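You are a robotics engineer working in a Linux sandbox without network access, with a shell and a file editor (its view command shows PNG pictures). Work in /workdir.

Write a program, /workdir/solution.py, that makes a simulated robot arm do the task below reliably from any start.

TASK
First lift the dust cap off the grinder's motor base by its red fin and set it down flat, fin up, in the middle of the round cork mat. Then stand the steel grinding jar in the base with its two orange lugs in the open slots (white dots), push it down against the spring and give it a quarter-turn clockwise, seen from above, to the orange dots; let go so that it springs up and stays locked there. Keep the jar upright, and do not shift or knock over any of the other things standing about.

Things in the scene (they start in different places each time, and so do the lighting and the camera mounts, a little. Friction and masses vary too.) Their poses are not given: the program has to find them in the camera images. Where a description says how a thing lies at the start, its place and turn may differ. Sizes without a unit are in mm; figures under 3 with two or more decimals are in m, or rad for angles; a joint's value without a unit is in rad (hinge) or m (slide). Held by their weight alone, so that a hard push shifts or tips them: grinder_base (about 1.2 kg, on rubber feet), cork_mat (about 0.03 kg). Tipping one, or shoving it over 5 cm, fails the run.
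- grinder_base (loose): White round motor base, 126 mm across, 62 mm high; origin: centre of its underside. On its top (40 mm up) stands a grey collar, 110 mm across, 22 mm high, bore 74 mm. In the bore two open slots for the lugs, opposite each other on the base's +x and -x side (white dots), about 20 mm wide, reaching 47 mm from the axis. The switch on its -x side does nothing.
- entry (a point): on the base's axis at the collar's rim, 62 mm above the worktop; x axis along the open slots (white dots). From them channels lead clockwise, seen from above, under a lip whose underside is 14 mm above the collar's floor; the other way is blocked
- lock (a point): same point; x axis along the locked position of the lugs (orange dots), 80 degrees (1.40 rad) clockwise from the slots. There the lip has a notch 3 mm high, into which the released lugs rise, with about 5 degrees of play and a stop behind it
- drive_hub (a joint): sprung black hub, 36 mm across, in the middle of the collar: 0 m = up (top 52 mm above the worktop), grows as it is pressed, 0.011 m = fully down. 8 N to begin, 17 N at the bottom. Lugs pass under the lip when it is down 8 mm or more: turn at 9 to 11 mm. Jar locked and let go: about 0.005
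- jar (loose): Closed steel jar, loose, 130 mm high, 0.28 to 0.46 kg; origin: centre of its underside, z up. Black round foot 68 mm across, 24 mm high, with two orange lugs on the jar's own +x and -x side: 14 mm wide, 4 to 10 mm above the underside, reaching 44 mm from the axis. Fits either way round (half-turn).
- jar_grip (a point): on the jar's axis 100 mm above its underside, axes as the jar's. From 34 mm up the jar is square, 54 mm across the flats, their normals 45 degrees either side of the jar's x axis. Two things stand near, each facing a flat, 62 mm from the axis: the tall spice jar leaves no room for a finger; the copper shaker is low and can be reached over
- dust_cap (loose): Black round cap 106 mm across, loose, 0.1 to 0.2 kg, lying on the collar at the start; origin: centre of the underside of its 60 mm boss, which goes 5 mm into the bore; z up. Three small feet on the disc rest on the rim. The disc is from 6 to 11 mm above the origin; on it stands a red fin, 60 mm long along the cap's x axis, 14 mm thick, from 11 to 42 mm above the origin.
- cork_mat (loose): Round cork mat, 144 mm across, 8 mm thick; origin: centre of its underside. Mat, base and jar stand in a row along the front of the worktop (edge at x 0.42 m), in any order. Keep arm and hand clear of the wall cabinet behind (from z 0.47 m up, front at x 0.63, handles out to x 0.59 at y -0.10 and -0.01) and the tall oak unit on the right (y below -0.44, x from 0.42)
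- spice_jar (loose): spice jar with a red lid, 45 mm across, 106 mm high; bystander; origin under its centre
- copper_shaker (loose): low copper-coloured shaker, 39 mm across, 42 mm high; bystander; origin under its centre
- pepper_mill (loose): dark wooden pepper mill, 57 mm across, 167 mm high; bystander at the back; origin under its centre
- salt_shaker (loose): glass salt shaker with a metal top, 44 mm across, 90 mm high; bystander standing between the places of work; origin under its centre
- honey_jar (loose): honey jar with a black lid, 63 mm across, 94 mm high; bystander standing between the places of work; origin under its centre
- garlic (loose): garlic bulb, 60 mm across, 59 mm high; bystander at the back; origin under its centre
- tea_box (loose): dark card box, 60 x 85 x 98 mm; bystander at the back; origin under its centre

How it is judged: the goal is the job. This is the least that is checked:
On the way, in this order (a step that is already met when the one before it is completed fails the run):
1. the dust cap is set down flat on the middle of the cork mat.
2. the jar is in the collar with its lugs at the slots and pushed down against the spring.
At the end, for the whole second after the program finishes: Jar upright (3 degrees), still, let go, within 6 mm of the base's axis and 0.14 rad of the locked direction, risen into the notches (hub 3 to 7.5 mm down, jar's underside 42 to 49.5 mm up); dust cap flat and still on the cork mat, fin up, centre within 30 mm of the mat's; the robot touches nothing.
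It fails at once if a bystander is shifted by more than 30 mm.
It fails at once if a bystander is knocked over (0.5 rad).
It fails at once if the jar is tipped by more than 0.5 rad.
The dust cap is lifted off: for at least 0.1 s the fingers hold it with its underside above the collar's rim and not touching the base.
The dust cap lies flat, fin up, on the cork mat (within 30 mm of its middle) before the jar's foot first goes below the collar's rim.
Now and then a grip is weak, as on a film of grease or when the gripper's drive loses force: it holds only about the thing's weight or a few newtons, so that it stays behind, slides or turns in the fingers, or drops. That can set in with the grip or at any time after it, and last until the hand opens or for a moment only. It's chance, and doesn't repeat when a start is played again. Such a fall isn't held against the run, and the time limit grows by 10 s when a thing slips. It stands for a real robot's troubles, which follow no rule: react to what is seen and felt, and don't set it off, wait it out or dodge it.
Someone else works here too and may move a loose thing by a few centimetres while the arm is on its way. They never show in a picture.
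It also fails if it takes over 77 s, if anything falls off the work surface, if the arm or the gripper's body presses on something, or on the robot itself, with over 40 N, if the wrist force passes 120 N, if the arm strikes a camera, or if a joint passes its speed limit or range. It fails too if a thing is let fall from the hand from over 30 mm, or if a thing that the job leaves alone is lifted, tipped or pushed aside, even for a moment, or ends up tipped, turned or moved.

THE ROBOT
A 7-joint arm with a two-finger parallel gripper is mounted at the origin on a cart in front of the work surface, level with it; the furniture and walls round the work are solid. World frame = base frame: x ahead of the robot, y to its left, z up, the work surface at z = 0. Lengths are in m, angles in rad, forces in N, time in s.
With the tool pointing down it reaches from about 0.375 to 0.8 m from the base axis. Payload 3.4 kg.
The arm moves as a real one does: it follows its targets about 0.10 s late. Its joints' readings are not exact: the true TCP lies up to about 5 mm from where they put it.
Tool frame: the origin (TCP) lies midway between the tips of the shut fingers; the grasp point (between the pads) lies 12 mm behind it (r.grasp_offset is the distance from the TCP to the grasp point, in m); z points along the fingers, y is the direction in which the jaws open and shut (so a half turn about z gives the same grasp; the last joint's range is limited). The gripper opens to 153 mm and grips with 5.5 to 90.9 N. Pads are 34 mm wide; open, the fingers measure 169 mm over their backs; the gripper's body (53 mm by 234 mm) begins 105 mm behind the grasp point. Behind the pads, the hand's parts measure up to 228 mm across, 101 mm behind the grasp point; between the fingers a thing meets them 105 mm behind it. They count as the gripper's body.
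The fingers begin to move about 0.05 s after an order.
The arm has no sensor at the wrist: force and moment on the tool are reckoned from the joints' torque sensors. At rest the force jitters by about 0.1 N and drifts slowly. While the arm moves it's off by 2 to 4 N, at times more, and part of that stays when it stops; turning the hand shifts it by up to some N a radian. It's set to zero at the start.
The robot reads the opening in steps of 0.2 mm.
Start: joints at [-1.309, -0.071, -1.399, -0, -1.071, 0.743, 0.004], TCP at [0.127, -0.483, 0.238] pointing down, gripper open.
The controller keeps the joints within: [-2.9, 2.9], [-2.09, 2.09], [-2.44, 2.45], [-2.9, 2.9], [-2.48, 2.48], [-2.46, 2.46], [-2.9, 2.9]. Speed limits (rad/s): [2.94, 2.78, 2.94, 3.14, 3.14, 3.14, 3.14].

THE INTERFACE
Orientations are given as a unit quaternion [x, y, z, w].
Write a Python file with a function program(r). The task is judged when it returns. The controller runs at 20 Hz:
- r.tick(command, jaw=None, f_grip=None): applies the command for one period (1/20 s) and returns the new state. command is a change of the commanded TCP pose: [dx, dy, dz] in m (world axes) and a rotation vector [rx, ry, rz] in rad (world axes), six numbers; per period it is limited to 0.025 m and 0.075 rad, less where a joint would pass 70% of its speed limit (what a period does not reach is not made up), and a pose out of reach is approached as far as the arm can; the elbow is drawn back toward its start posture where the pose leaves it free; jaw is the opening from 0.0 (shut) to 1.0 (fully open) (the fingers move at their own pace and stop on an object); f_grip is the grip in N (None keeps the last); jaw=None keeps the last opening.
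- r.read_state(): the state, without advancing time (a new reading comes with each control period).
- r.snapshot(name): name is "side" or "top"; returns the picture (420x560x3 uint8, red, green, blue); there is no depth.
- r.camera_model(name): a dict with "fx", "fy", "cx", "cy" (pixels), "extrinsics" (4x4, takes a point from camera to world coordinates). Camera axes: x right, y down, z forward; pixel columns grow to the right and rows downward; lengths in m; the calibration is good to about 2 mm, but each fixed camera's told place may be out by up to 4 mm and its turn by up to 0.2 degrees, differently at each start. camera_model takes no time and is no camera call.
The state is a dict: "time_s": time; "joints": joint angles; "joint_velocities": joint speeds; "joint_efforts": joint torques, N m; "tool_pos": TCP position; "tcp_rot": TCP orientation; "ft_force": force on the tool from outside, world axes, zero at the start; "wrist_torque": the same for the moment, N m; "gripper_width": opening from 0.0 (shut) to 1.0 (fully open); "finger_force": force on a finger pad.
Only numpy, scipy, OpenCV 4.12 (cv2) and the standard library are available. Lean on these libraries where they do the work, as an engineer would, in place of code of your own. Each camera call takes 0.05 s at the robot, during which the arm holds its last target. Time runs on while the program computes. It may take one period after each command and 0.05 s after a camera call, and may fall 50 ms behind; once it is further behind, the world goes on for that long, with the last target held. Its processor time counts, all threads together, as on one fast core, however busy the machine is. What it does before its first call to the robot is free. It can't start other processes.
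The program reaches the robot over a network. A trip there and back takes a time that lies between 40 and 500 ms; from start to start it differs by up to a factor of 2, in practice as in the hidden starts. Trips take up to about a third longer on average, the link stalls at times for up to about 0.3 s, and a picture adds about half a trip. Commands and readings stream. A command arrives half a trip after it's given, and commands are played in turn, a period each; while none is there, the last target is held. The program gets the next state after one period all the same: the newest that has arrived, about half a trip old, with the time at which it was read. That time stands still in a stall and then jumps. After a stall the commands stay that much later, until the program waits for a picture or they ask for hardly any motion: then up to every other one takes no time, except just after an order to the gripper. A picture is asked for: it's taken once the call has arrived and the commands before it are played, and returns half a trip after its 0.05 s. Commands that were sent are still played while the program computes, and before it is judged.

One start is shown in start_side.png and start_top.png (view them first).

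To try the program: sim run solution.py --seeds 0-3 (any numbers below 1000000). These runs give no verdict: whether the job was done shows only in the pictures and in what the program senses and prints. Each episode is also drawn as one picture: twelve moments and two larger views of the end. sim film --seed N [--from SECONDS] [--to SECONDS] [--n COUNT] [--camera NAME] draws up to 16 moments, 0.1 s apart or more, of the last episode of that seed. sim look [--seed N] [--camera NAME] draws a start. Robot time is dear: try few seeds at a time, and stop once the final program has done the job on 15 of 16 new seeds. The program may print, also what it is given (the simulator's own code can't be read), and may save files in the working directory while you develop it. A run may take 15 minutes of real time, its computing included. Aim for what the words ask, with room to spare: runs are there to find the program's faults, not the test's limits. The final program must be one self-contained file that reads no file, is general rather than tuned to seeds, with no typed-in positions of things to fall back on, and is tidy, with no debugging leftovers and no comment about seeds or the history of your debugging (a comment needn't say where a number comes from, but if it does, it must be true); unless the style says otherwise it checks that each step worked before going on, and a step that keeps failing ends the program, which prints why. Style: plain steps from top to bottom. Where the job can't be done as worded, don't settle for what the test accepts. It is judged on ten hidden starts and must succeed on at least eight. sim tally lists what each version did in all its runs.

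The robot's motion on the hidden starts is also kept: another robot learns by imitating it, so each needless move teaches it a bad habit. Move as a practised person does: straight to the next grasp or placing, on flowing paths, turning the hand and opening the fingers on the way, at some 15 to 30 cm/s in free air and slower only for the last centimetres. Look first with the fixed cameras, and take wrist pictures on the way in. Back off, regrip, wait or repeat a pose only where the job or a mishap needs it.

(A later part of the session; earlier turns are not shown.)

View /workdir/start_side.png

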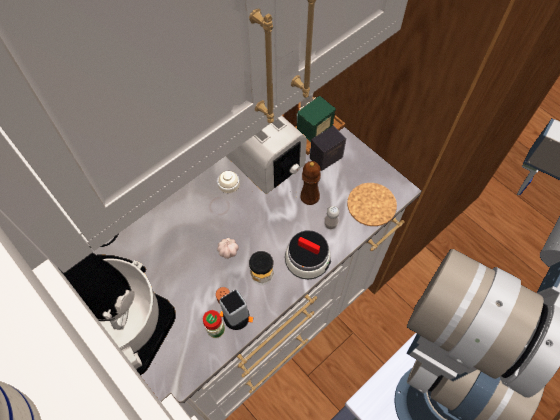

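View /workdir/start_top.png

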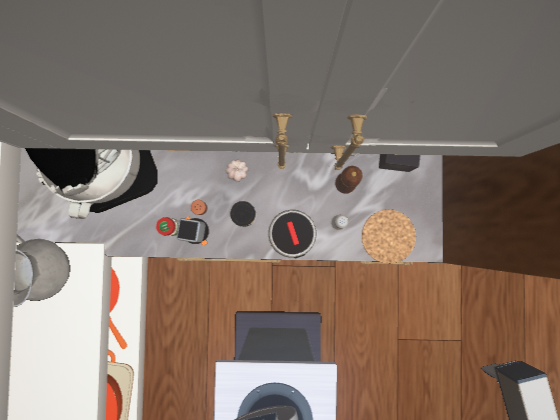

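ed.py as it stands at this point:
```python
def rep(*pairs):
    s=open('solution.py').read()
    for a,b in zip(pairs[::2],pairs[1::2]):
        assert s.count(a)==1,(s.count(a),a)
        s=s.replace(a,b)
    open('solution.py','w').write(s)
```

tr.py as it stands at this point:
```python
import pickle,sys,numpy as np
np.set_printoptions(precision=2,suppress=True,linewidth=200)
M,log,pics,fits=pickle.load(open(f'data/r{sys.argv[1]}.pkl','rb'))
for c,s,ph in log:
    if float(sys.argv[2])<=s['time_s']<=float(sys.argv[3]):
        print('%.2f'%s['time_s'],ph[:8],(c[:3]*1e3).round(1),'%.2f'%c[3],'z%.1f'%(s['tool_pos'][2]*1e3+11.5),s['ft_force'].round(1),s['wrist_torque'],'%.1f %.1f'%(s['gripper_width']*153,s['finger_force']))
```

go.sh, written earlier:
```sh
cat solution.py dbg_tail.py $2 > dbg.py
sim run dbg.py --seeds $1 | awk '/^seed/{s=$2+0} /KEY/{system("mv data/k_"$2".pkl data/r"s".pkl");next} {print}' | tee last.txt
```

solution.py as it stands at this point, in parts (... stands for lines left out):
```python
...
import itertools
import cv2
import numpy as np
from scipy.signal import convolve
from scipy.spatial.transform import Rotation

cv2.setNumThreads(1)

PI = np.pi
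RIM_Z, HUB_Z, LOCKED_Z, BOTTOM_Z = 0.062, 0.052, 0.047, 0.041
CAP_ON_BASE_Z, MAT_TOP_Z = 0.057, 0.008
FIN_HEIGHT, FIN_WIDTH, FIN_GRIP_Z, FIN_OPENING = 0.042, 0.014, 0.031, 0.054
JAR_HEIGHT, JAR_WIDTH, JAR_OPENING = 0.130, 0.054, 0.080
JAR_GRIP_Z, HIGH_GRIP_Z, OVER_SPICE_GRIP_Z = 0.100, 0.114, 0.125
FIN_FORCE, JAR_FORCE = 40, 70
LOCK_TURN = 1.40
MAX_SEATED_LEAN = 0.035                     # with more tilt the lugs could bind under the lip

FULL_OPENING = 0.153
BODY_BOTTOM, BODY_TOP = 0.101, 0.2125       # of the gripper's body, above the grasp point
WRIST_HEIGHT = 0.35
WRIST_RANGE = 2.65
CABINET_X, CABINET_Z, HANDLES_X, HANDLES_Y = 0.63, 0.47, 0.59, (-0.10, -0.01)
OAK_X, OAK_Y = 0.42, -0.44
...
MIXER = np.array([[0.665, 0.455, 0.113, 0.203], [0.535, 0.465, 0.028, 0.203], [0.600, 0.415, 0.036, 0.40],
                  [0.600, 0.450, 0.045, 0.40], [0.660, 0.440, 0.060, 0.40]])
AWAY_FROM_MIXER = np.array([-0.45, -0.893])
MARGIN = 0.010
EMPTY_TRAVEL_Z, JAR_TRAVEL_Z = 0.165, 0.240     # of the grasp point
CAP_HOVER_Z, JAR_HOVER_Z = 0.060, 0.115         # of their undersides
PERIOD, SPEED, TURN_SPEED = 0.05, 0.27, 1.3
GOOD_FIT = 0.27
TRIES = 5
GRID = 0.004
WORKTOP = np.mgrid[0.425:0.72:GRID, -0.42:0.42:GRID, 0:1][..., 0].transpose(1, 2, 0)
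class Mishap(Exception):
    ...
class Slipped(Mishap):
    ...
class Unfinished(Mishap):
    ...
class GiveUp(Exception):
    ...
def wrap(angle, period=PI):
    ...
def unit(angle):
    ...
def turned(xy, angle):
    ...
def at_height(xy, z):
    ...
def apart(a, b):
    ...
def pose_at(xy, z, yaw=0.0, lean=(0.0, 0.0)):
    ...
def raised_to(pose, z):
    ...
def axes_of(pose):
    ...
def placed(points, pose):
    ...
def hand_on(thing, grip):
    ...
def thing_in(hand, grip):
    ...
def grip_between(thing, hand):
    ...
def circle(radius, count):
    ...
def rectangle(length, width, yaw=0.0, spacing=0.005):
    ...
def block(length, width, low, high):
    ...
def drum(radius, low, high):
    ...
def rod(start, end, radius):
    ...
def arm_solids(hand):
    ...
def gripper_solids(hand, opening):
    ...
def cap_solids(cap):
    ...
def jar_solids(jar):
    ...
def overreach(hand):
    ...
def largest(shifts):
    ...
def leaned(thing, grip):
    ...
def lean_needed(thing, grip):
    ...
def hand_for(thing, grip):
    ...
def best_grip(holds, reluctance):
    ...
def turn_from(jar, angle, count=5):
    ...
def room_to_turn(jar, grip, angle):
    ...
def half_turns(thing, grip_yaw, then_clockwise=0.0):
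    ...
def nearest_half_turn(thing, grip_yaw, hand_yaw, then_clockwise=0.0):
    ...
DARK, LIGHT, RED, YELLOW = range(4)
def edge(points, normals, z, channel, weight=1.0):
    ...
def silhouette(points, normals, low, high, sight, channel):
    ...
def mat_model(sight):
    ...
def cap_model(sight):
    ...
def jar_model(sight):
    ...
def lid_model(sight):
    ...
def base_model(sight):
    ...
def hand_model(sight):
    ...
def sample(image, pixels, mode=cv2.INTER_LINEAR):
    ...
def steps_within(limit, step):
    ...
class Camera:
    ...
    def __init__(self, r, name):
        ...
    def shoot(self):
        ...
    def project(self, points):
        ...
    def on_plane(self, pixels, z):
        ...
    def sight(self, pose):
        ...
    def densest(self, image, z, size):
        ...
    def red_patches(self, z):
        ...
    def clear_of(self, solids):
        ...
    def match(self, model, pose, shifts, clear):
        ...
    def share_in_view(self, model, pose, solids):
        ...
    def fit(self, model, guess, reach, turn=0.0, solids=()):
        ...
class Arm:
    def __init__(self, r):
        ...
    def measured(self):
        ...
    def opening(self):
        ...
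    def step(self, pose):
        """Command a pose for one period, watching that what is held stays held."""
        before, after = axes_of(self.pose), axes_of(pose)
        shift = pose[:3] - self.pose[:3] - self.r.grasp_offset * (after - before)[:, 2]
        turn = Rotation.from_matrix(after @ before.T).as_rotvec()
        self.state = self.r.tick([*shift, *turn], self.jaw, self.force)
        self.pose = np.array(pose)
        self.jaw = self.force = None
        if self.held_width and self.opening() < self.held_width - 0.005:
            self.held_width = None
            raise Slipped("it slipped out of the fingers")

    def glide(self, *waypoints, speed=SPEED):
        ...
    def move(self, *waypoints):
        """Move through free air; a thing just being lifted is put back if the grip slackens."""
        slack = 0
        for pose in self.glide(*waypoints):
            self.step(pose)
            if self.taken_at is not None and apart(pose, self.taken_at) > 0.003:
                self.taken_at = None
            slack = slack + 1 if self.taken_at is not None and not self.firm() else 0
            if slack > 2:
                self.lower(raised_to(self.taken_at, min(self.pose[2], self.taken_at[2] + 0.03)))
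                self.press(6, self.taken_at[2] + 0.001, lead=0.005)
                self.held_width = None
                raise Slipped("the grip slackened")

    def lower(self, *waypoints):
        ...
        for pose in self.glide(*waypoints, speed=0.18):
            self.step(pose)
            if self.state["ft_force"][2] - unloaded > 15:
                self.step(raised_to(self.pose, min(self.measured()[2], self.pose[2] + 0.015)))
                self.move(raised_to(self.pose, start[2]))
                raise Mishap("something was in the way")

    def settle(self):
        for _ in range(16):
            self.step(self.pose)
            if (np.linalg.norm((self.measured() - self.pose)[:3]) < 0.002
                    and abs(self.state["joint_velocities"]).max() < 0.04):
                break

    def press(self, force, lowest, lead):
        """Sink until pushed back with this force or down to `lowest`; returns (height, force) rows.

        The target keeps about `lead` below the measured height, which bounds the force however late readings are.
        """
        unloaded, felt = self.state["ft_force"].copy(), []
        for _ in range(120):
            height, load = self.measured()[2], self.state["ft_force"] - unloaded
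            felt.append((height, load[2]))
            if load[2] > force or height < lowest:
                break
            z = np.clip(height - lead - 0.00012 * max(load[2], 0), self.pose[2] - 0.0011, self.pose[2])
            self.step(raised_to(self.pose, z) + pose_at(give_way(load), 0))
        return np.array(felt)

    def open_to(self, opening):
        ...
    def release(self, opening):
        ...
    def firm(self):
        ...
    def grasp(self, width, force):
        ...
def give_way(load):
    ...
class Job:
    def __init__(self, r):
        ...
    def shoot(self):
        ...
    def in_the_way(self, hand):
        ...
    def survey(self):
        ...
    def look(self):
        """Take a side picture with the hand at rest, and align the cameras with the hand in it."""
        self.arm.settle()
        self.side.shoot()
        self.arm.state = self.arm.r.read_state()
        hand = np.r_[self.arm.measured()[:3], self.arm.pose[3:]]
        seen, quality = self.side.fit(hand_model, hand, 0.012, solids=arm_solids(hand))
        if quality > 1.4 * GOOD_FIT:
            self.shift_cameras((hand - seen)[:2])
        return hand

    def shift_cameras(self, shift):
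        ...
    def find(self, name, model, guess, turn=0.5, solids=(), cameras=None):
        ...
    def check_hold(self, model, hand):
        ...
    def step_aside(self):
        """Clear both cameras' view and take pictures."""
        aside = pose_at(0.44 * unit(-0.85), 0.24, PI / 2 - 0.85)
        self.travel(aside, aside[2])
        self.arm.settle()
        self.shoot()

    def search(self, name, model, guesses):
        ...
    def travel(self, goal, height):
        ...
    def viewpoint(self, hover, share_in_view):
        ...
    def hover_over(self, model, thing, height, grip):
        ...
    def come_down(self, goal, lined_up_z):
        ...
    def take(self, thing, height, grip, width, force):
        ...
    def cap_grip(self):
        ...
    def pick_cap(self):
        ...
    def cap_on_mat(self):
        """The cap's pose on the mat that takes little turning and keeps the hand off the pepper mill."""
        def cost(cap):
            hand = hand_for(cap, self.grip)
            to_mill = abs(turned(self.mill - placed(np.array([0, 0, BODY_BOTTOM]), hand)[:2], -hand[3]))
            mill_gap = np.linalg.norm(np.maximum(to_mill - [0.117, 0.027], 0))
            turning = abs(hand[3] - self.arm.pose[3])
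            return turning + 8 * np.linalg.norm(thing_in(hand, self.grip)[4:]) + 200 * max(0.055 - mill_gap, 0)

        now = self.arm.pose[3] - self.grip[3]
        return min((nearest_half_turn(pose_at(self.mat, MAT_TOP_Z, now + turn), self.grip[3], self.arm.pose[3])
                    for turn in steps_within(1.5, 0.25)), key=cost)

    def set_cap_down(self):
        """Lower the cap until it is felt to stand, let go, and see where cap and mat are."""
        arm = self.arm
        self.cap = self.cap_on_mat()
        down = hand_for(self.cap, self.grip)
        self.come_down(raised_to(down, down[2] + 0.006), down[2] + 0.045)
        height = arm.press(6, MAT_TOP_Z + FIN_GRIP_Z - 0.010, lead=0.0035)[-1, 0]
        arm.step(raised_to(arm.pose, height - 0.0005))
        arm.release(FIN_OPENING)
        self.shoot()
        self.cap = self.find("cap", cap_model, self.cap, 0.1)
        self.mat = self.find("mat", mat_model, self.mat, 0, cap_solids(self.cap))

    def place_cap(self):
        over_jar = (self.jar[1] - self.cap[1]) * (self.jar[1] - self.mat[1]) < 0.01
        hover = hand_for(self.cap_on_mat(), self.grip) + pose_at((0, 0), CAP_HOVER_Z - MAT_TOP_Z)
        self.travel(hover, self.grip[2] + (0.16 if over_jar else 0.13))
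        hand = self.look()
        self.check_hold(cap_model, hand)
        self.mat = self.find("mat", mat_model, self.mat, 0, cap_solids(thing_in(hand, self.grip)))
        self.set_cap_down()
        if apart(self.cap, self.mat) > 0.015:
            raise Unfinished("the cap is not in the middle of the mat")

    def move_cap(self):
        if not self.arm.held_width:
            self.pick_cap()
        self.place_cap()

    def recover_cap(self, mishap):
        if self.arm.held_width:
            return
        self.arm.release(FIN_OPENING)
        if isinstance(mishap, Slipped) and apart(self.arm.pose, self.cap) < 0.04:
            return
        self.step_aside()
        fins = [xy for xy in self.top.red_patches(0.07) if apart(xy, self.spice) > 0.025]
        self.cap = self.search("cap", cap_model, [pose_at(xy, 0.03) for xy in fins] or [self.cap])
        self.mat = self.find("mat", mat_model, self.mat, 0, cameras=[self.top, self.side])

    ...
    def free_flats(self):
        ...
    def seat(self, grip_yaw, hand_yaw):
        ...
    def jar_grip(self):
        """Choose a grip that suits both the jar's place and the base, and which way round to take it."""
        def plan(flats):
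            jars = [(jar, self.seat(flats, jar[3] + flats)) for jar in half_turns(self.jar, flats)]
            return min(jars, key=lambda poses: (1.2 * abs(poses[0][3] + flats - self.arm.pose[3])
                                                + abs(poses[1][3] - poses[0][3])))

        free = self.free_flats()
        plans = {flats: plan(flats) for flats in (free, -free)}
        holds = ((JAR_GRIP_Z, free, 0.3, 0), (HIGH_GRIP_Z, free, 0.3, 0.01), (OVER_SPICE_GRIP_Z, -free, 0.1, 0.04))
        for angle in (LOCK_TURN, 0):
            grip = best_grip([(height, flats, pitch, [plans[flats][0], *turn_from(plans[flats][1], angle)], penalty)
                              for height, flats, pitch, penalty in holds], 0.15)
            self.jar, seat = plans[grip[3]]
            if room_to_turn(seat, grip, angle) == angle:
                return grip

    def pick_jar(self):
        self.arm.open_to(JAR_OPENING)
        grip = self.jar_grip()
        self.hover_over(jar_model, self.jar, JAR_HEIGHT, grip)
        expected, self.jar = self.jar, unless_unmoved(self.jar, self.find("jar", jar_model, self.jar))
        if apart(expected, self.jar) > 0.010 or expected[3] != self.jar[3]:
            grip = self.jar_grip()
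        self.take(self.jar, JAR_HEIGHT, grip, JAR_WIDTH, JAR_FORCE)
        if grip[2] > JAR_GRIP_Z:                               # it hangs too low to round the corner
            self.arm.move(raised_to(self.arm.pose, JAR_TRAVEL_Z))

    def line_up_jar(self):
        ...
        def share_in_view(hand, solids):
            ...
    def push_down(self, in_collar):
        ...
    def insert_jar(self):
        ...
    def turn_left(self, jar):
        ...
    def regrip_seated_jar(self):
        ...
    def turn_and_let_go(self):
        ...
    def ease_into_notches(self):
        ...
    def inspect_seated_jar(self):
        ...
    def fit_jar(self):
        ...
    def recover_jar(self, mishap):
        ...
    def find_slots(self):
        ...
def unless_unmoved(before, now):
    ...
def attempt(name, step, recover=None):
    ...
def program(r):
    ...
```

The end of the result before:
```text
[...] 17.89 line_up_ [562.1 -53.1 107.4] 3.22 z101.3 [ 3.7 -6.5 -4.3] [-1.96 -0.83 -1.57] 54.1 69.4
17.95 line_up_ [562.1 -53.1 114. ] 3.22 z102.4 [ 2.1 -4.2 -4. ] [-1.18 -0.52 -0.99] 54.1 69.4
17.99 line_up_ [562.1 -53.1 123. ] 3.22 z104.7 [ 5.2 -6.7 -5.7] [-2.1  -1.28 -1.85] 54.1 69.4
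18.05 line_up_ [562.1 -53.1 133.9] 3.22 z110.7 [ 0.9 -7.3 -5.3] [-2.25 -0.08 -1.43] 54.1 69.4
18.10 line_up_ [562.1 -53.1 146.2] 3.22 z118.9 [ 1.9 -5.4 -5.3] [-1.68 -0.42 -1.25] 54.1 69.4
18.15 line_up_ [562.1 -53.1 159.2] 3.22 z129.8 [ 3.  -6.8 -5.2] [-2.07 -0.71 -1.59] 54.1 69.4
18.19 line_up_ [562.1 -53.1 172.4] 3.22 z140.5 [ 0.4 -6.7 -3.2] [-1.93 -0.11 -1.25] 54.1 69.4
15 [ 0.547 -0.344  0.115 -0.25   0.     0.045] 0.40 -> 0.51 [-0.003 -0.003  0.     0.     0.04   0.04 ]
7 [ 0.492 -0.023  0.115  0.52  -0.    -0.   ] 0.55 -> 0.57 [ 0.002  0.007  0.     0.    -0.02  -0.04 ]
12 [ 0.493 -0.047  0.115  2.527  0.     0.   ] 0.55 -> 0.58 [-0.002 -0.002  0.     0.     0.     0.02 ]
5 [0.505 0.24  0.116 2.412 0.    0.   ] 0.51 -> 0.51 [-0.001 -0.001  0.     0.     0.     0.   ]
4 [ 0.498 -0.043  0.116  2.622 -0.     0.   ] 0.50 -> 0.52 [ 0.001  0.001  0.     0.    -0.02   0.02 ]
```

```bash
cd /workdir; python3 - <<'E'
import pickle
for s in (4,5,6,8,9):
    log=pickle.load(open(f'data/r{s}.pkl','rb'))[1];print(s,'abs z err',round(log[-1][1]['tool_pos'][2]*1e3-171,1))
from ed import rep
s=open('solution.py').read()
def between(a,b): return s[s.index(a):s.index(b)]
rep("""                self.lower(raised_to(self.taken_at, min(self.pose[2], self.taken_at[2] + 0.03)))
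                self.press(6, self.taken_at[2] + 0.001, lead=0.005)
""","""                self.settle()
                self.press(6, self.taken_at[2] + 0.003, lead=0.008)
""",
"self.pose[2] - 0.0011,","self.pose[2] - 0.22 * lead,",
"""            self.held_width = None
            raise Slipped("it slipped out""","""            self.held_width = self.taken_at = None
            self.move(raised_to(self.pose, max(self.pose[2], min(self.measured()[2] + 0.012, JAR_TRAVEL_Z))))
            raise Slipped("it slipped out""",
"""        for _ in range(16):
            self.step(self.pose)
            if (np.linalg.norm((self.measured() - self.pose)[:3]) < 0.002
                    and abs(self.state["joint_velocities"]).max() < 0.04):
""","""        for _ in range(16):
            self.step(self.pose)
            if (np.linalg.norm((self.measured() - self.pose)[:3]) < tolerance
                    and abs(self.state["joint_velocities"]).max() < 0.04):
""","def settle(self):","def settle(self, tolerance=0.002):",
"        else:\n            arm.settle()\n","        else:\n            arm.settle(tolerance=0.008)\n",
"""            return turning + 8 * np.linalg.norm(thing_in(hand, self.grip)[4:]) + 200 * max(0.055 - mill_gap, 0)
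""","""            tilt = np.linalg.norm(thing_in(hand, self.grip)[4:])
            hidden = max(0.3 - self.side.share_in_view(cap_model, cap, self.in_the_way(hand)), 0)
            return turning + 8 * tilt + 8 * hidden + 200 * max(0.055 - mill_gap, 0)
""",
"takes little turning and keeps the hand off the pepper mill.","takes little turning, is in view and spares the pepper mill.",
"""        self.cap = self.cap_on_mat()
        down =""","""        down =""",
"""        hover = hand_for(self.cap_on_mat(), self.grip) +""","""        goal = self.cap_on_mat()
        hover = hand_for(goal, self.grip) +""",
"""        self.set_cap_down()
        if apart(self.cap, self.mat) > 0.015:
            raise Unfinished("the cap is not in the middle of the mat")
""","""        self.cap = pose_at(self.mat, MAT_TOP_Z, goal[3]) if apart(goal, self.mat) < 0.008 else self.cap_on_mat()
        self.set_cap_down()

    def cap_is_home(self):
        return apart(self.cap, self.mat) < 0.015 and not self.arm.held_width
""",
"""        if not self.arm.held_width:
            self.pick_cap()
        self.place_cap()
""","""        if self.cap_is_home():
            return
        if not self.arm.held_width:
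            self.pick_cap()
        self.place_cap()
        if not self.cap_is_home():
            raise Unfinished("the cap is not in the middle of the mat")
""",
"if isinstance(mishap, Slipped) and apart(self.arm.pose, self.cap) < 0.04:","if isinstance(mishap, Slipped) and apart(self.arm.pose, self.cap) < 0.04 and not self.cap_is_home():",
"""        self.arm.open_to(JAR_OPENING)
        grip = self.jar_grip()
""","""        grip = self.jar_grip()
""",
"""            if room_to_turn(seat, grip, angle) == angle:
                return grip
""","""            if room_to_turn(seat, grip, angle) == angle:
                break
        self.arm.open_to(OVER_SPICE_OPENING if grip[2] == OVER_SPICE_GRIP_Z else JAR_OPENING)
        return grip
""",
'''"""Choose a grip that suits both the jar's place and the base, and which way round to take it."""''',
'''"""Choose a grip that suits both the jar's place and the base, and open the fingers for it.

        The flats facing the spice jar are a last resort, and are then held above its lid.
        """''',
"JAR_HEIGHT, JAR_WIDTH, JAR_OPENING = 0.130, 0.054, 0.080","JAR_HEIGHT, JAR_WIDTH, JAR_OPENING, OVER_SPICE_OPENING = 0.130, 0.054, 0.080, 0.069",
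"-free, 0.1, 0.04)","-free, 0.1, 0.055)",
"""        self.cap = self.find("cap", cap_model, self.cap, 0.1)
        self.mat = self.find("mat", mat_model, self.mat, 0, cap_solids(self.cap))
""","""        self.cap = self.find("cap", cap_model, self.cap, 0.1)
        self.mat = self.find("mat", mat_model, self.mat, 0, cap_solids(self.cap))
""")
E
cat > sum.sh <<'E'
grep -E -e '^seed [0-9]+:' -e peaks -e 'the cap:|the jar:|slots:|things:|stopped|not felt|PROBE|left |Error' -e 'side jar .* 0\.1[0-4]' last.txt | sed 's/(forces smoothed[^)]*)//'
E
bash go.sh 16-25 >/dev/null; bash sum.sh
```

```text
4 abs z err -1.1
5 abs z err -1.1
6 abs z err -1.1
8 abs z err -1.1
9 abs z err -1.1
seed 16: ran (24.09 s, 0.72 s of it while the program computed)
  peaks : {'wrist_N': 43.65, 'joint_speed': 0.36}; upsets: ['cork_mat was moved 20 mm at 2.0 s']
        16.54 side jar [ 0.498 -0.051  0.116  0.57 ] d [-1.7  2.   0. ] q0.55 v0.68
    left -0.6 deg, off 1.2 mm
seed 17: ran (23.91 s, 0.68 s of it while the program computed)
  peaks : {'wrist_N': 42.89, 'joint_speed': 0.36}
        15.89 side jar [ 0.516 -0.308  0.116  0.175] d [-1.4  2.3  0. ] q0.57 v0.70
    left 0.9 deg, off 1.1 mm
seed 18: ran (23.76 s, 0.72 s of it while the program computed)
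  peaks : {'wrist_N': 39.0, 'joint_speed': 0.35}; upsets: ['cork_mat was moved 35 mm at 6.8 s']
        16.20 side jar [ 0.507 -0.296  0.116  0.125] d [-1.  4.  0.] q0.58 v0.71
    left -1.4 deg, off 1.7 mm
seed 19: ran (23.42 s, 0.62 s of it while the program computed)
  peaks : {'wrist_N': 46.91, 'joint_speed': 0.35}
        15.80 side jar [ 0.49  -0.288  0.116  3.212] d [-2.5 -0.8  0. ] q0.52 v0.66
    left 1.4 deg, off 3.0 mm
seed 20: ran (24.29 s, 0.72 s of it while the program computed)
  peaks : {'wrist_N': 44.11, 'joint_speed': 0.44}; upsets: ['cork_mat was moved 26 mm at 6.3 s']
        16.66 side jar [ 0.498 -0.306  0.116  0.785] d [-2.5  0.8  0. ] q0.55 v0.69
    left 0.9 deg, off 2.3 mm
seed 21: ran (29.54 s, 0.74 s of it while the program computed)
  peaks : {'wrist_N': 43.13, 'joint_speed': 0.38}
    fitting the jar: the grip slackened
        22.19 side jar [0.507 0.234 0.116 2.527] d [2.7 2.5 0. ] q0.58 v0.68
    left -1.1 deg, off 1.4 mm
seed 22: ran (26.01 s, 0.72 s of it while the program computed)
  peaks : {'wrist_N': 48.96, 'joint_speed': 0.45}
        17.32 side jar [0.495 0.221 0.116 0.545] d [0.5 4.2 0. ] q0.51 v0.68
    left 0.0 deg, off 3.4 mm
seed 23: ran (24.14 s, 0.72 s of it while the program computed)
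  peaks : {'wrist_N': 47.45, 'joint_speed': 0.35}; upsets: ['cork_mat was moved 27 mm at 3.3 s']
        16.35 side jar [ 0.499 -0.025  0.116  2.687] d [-0.8  2.2  0. ] q0.50 v0.53
    left -0.6 deg, off 2.8 mm
seed 24: ran (24.75 s, 0.72 s of it while the program computed)
  peaks : {'wrist_N': 55.59, 'joint_speed': 0.5}; upsets: ['cork_mat was moved 35 mm at 4.2 s']
        16.77 side jar [ 0.497 -0.04   0.117  2.487] d [ 0.8 -1.1  0. ] q0.58 v0.66
    left 0.3 deg, off 4.3 mm
seed 25: ran (25.12 s, 0.68 s of it while the program computed)
  peaks : {'wrist_N': 54.53, 'joint_speed': 0.38}
        17.48 side jar [ 0.485 -0.049  0.116  3.612] d [-0.2 -1.7  0. ] q0.56 v0.70
    left 0.6 deg, off 3.3 mm
```

```bash
cd /workdir; cp $(ls -t pics/film_*_21.png | head -1) s.png; python3 tr.py 21 12.5 19 | awk '$NF>1 && $NF<66' | awk 'NR%4==1'
cat > i1.py <<'E'
_ch=Job.check_hold
def _c(s,m,h):
    _ch(s,m,h)
    if m is jar_model and not hasattr(s,'x'): s.x=1; s.aim=s.aim+[.004,-.004]
Job.check_hold=_c
E
cat > i2.py <<'E'
_pd=Job.push_down
def _c(s,in_collar):
    if not hasattr(s,'x'): s.x=1; s.arm.force=5.5
    _pd(s,in_collar)
Job.push_down=_c
_ch=Job.check_hold
def _d(s,m,h):
    _ch(s,m,h)
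    if not hasattr(s,'y'):
        s.y=1;a=s.arm;a.move(a.pose+[0.01,.022,-.028,0,0,0]);a.settle();a.jaw=.2
        for i in range(8):a.step(a.pose)
        a.jaw=0;a.move(a.pose+[0,0,.03,0,0,0]);a.settle()
Job.check_hold=_d
E
bash go.sh 26-26 i1.py | grep -v ' hand ' | tail -24;  bash go.sh 27-27 i2.py | grep -v ' hand '
```

View /workdir/s.png

```text
15.29 line_up_ [482.9 -86.2 103.4] -0.21 z101.3 [ 3.3  0.8 -3.5] [0.09 0.33 0.33] 53.9 48.6
15.49 line_up_ [482.9 -86.2 123.3] -0.21 z112.1 [ 2.9  1.8 -2.5] [-0.28  0.45  0.16] 53.9 47.0
15.69 line_up_ [482.9 -86.2 123.3] -0.21 z126.9 [ 3.2  0.5 -1.2] [-0.18  0.27  0.21] 53.9 47.0
15.88 line_up_ [482.9 -86.2 123.3] -0.21 z124.2 [ 2.9 -0.4 -2.4] [-0.07  0.5   0.44] 53.9 47.0
16.09 line_up_ [482.9 -86.2 116.3] -0.21 z121.1 [ 3.5  1.  -1.9] [-0.23  0.47  0.3 ] 53.9 47.0
16.29 line_up_ [482.9 -86.2 109.7] -0.21 z113.4 [ 1.6  0.7 -2.8] [-0.16  0.3   0.13] 53.9 47.0
16.49 line_up_ [482.9 -86.2 102.7] -0.21 z107.0 [ 0.4 -0.9 -1.9] [-0.08  0.25  0.17] 53.9 47.0
16.68 line_up_ [482.9 -86.2  95.8] -0.21 z100.4 [ 3.5 -0.4  6.2] [-0.16  0.84  0.46] 53.9 47.0
        18.72 side jar [ 0.497 -0.312  0.114 -0.525] d [1.  1.7 0. ] q0.56 v0.68
        18.77 side base [ 0.496 -0.312  0.    -0.525] d [-0.6  1.   0. ] q0.67 v0.78
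    17.62 18.77 line_up_jar [ 0.497 -0.314  0.215  0.26  -0.026  0.097]
    19.62 20.32 push_down [ 0.503 -0.318  0.161  0.26  -0.026  0.097] F [-8.3 -1.3 -1.7 -0.6] [ 0.   3.5 25.9  0.1]
    fitting the jar: the jar came down on the collar's rim
        21.32 side jar [ 0.497 -0.312  0.114 -0.525] d [1.9 0.2 0. ] q0.57 v0.70
        21.38 side base [ 0.496 -0.312  0.    -0.525] d [-0.6  0.6  0. ] q0.66 v0.78
    20.32 21.38 line_up_jar [ 0.497 -0.314  0.215  0.26  -0.026  0.097]
    22.24 22.95 push_down [ 0.504 -0.318  0.161  0.26  -0.026  0.097] F [-7.2 -3.4 -1.1 -0.5] [ 1.2  0.3 27.3  0. ]
    fitting the jar: the jar came down on the collar's rim
        23.96 side jar [ 0.496 -0.311  0.114 -0.525] d [1.  0.2 0. ] q0.58 v0.69
        24.02 side base [ 0.496 -0.313  0.    -0.525] d [ 0.6 -0.8  0. ] q0.67 v0.80
    22.95 24.02 line_up_jar [ 0.496 -0.314  0.215  0.26  -0.026  0.097]
    24.91 25.61 push_down [ 0.507 -0.319  0.161  0.26  -0.026  0.097] F [-3.2  0.  -0.2  0. ] [ 3.3  5.4 27.9  0.8]
    fitting the jar: the jar came down on the collar's rim
        26.78 side jar [ 0.498 -0.313  0.114 -0.525] d [ 1.9 -0.2  0. ] q0.57 v0.69
        26.85 side base [ 0.496 -0.313  0.    -0.525] d [-0.3 -0.2  0. ] q0.66 v0.78
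    25.61 26.85 line_up_jar [ 0.497 -0.314  0.215  0.26  -0.026  0.097]
    27.70 28.39 push_down [ 0.508 -0.32   0.161  0.26  -0.026  0.097] F [-6.8 -2.7 -2.1 -0.3] [ 0.7  3.9 26.4  0. ]
    fitting the jar: the jar came down on the collar's rim
    stopped: fitting the jar failed 5 times
    left 80.2 deg, off 12.8 mm
seed 26 drawn, picture: /workdir/pics/film_50_26.png
1 run
seed 27: ran (41.63 s, 0.92 s of it while the program computed)
  peaks (forces smoothed over 0.04 s; joint_speed as a share of its limit): {'wrist_N': 53.77, 'joint_speed': 0.39}; upsets: ['cork_mat was moved 32 mm at 3.2 s']
  printed:
        3.67 side cap [ 0.535 -0.025  0.057 -0.115] d [0.  3.5 0.6] q0.59 v0.68
    0.53 4.72 pick_cap [ 0.535 -0.025  0.088  1.446  0.     0.   ]
        6.99 side cap [ 0.502  0.22   0.062 -0.125] d [-0.6  2.5  0. ] q0.56 v0.43
    4.72 8.74 place_cap [0.511 0.24  0.093 1.446 0.    0.   ]
    moving the cap: it slipped out of the fingers
        13.14 top cap [ 0.509  0.24   0.03  -0.15 ] d [ 0.2  2.  -8.6] q0.64 v1.00
        13.14 side cap [ 0.513  0.243  0.    -0.15 ] d [ 2.5 -2.5  0. ] q0.70 v1.00
        13.14 side cap [ 0.508  0.245  0.015 -0.15 ] d [-1.4  2.   0. ] q0.68 v1.00
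        13.14 side cap [ 0.504  0.247  0.03  -0.15 ] d [-5.6  6.6  0. ] q0.64 v1.00
        13.14 side cap [ 0.5    0.246  0.045 -0.15 ] d [-8.9  9.2  0. ] q0.47 v1.00
        13.14 side cap [ 0.499  0.244  0.06  -0.15 ] d [-9.2  9.2  0. ] q0.12 v1.00
        13.14 side cap [ 0.501  0.23   0.075 -0.15 ] d [-6.  -1.7  0. ] q0.04 v1.00
        13.14 side cap [ 0.498  0.231  0.09  -0.15 ] d [-8.   1.6  0. ] q0.04 v1.00
        13.14 side cap [ 0.497  0.23   0.105 -0.15 ] d [-8.9  3.4  0. ] q0.03 v1.00
        13.14 top mat [0.473 0.237 0.    0.   ] d [-27.8  18.5   0. ] q0.28 v1.00
        13.14 side mat [0.474 0.237 0.    0.   ] d [-26.9  18.5   0. ] q0.40 v1.00
        16.37 side cap [ 0.511  0.246  0.009 -0.14 ] d [0.8 2.5 0.6] q0.67 v0.84
    13.14 17.72 pick_cap [0.511 0.246 0.04  1.421 0.    0.   ]
        19.35 side cap [ 0.475  0.239  0.062 -0.15 ] d [0. 2. 0.] q0.54 v0.38
        19.35 side mat [0.475 0.236 0.    0.   ] d [ 1.2 -0.5  0. ] q0.50 v0.57
        21.30 side cap [ 0.478  0.237  0.008 -0.14 ] d [2.3 0.3 0.6] q0.59 v0.49
        21.30 side mat [0.476 0.236 0.    0.   ] d [0.2 0.  0. ] q0.48 v0.48
    17.72 21.30 place_cap [0.476 0.236 0.04  1.421 0.    0.   ]
        21.43 top base [ 0.535 -0.028  0.    -0.48 ] d [ -0.2  -3.  -27.5] q0.54 v1.00
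        24.88 side jar [ 0.532 -0.312  0.    -0.445] d [-0.2  4.4 -0.3] q0.56 v0.74
    21.43 26.02 pick_jar [ 0.532 -0.312  0.1    0.345 -0.017  0.047]
        28.31 side jar [ 0.534 -0.028  0.116 -0.48 ] d [-0.6  1.4  0. ] q0.59 v0.68
        28.38 side base [ 0.534 -0.027  0.    -0.49 ] d [-1.1  1.7 -0.6] q0.66 v0.84
    26.02 28.38 line_up_jar [ 0.535 -0.028  0.215  0.305 -0.015  0.048]
    29.38 31.68 push_down [ 0.534 -0.028  0.125  0.305 -0.015  0.048] F [-5.8 -1.6 -1.8 -0. ] [ 0.   1.8 16.5  0.1]
    fitting the jar: the fingers slid down the jar
        32.82 side lid [ 0.536 -0.029  0.047 -0.48 ] d [ 1.9 -2.   0. ] q0.65 v0.91
        32.87 side base [ 0.532 -0.026  0.    -0.48 ] d [-1.7  1.   0. ] q0.68 v0.63
        32.87 side base [ 0.532 -0.026  0.    -0.48 ] d [-1.7  1.   0. ] q0.68 v0.63
    31.73 32.87 inspect_seated_jar [ 0.534 -0.028  0.212  0.305 -0.015  0.048]
    34.27 35.42 push_down [ 0.536 -0.029  0.134  0.305  0.    -0.   ] F [-7.5 -2.   0.  -0.1] [ 1.5  1.8 48.6  0.1]
    35.42 38.27 turn_and_let_go [ 0.534 -0.029  0.141 -1.105  0.     0.   ] F [ -2.4  -2.6 -42.5  -0.1] [ 6.4  4.3 13.   0.4]
        40.26 side lid [ 0.535 -0.026  0.047 -1.855] d [0.8 2.5 2. ] q0.57 v0.54
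        40.26 side base [ 0.533 -0.025  0.    -0.48 ] d [-0.6  1.7  0. ] q0.64 v0.51
        40.26 side base [ 0.533 -0.025  0.    -0.47 ] d [-0.6  1.4  0.6] q0.64 v0.51
    38.27 40.26 inspect_seated_jar [ 0.534 -0.029  0.212 -0.205  0.     0.   ]
    done: the cap is on the mat and the jar is locked
    left 1.4 deg, off 0.9 mm
seed 27 drawn, picture: /workdir/pics/film_51_27.png
1 run
```

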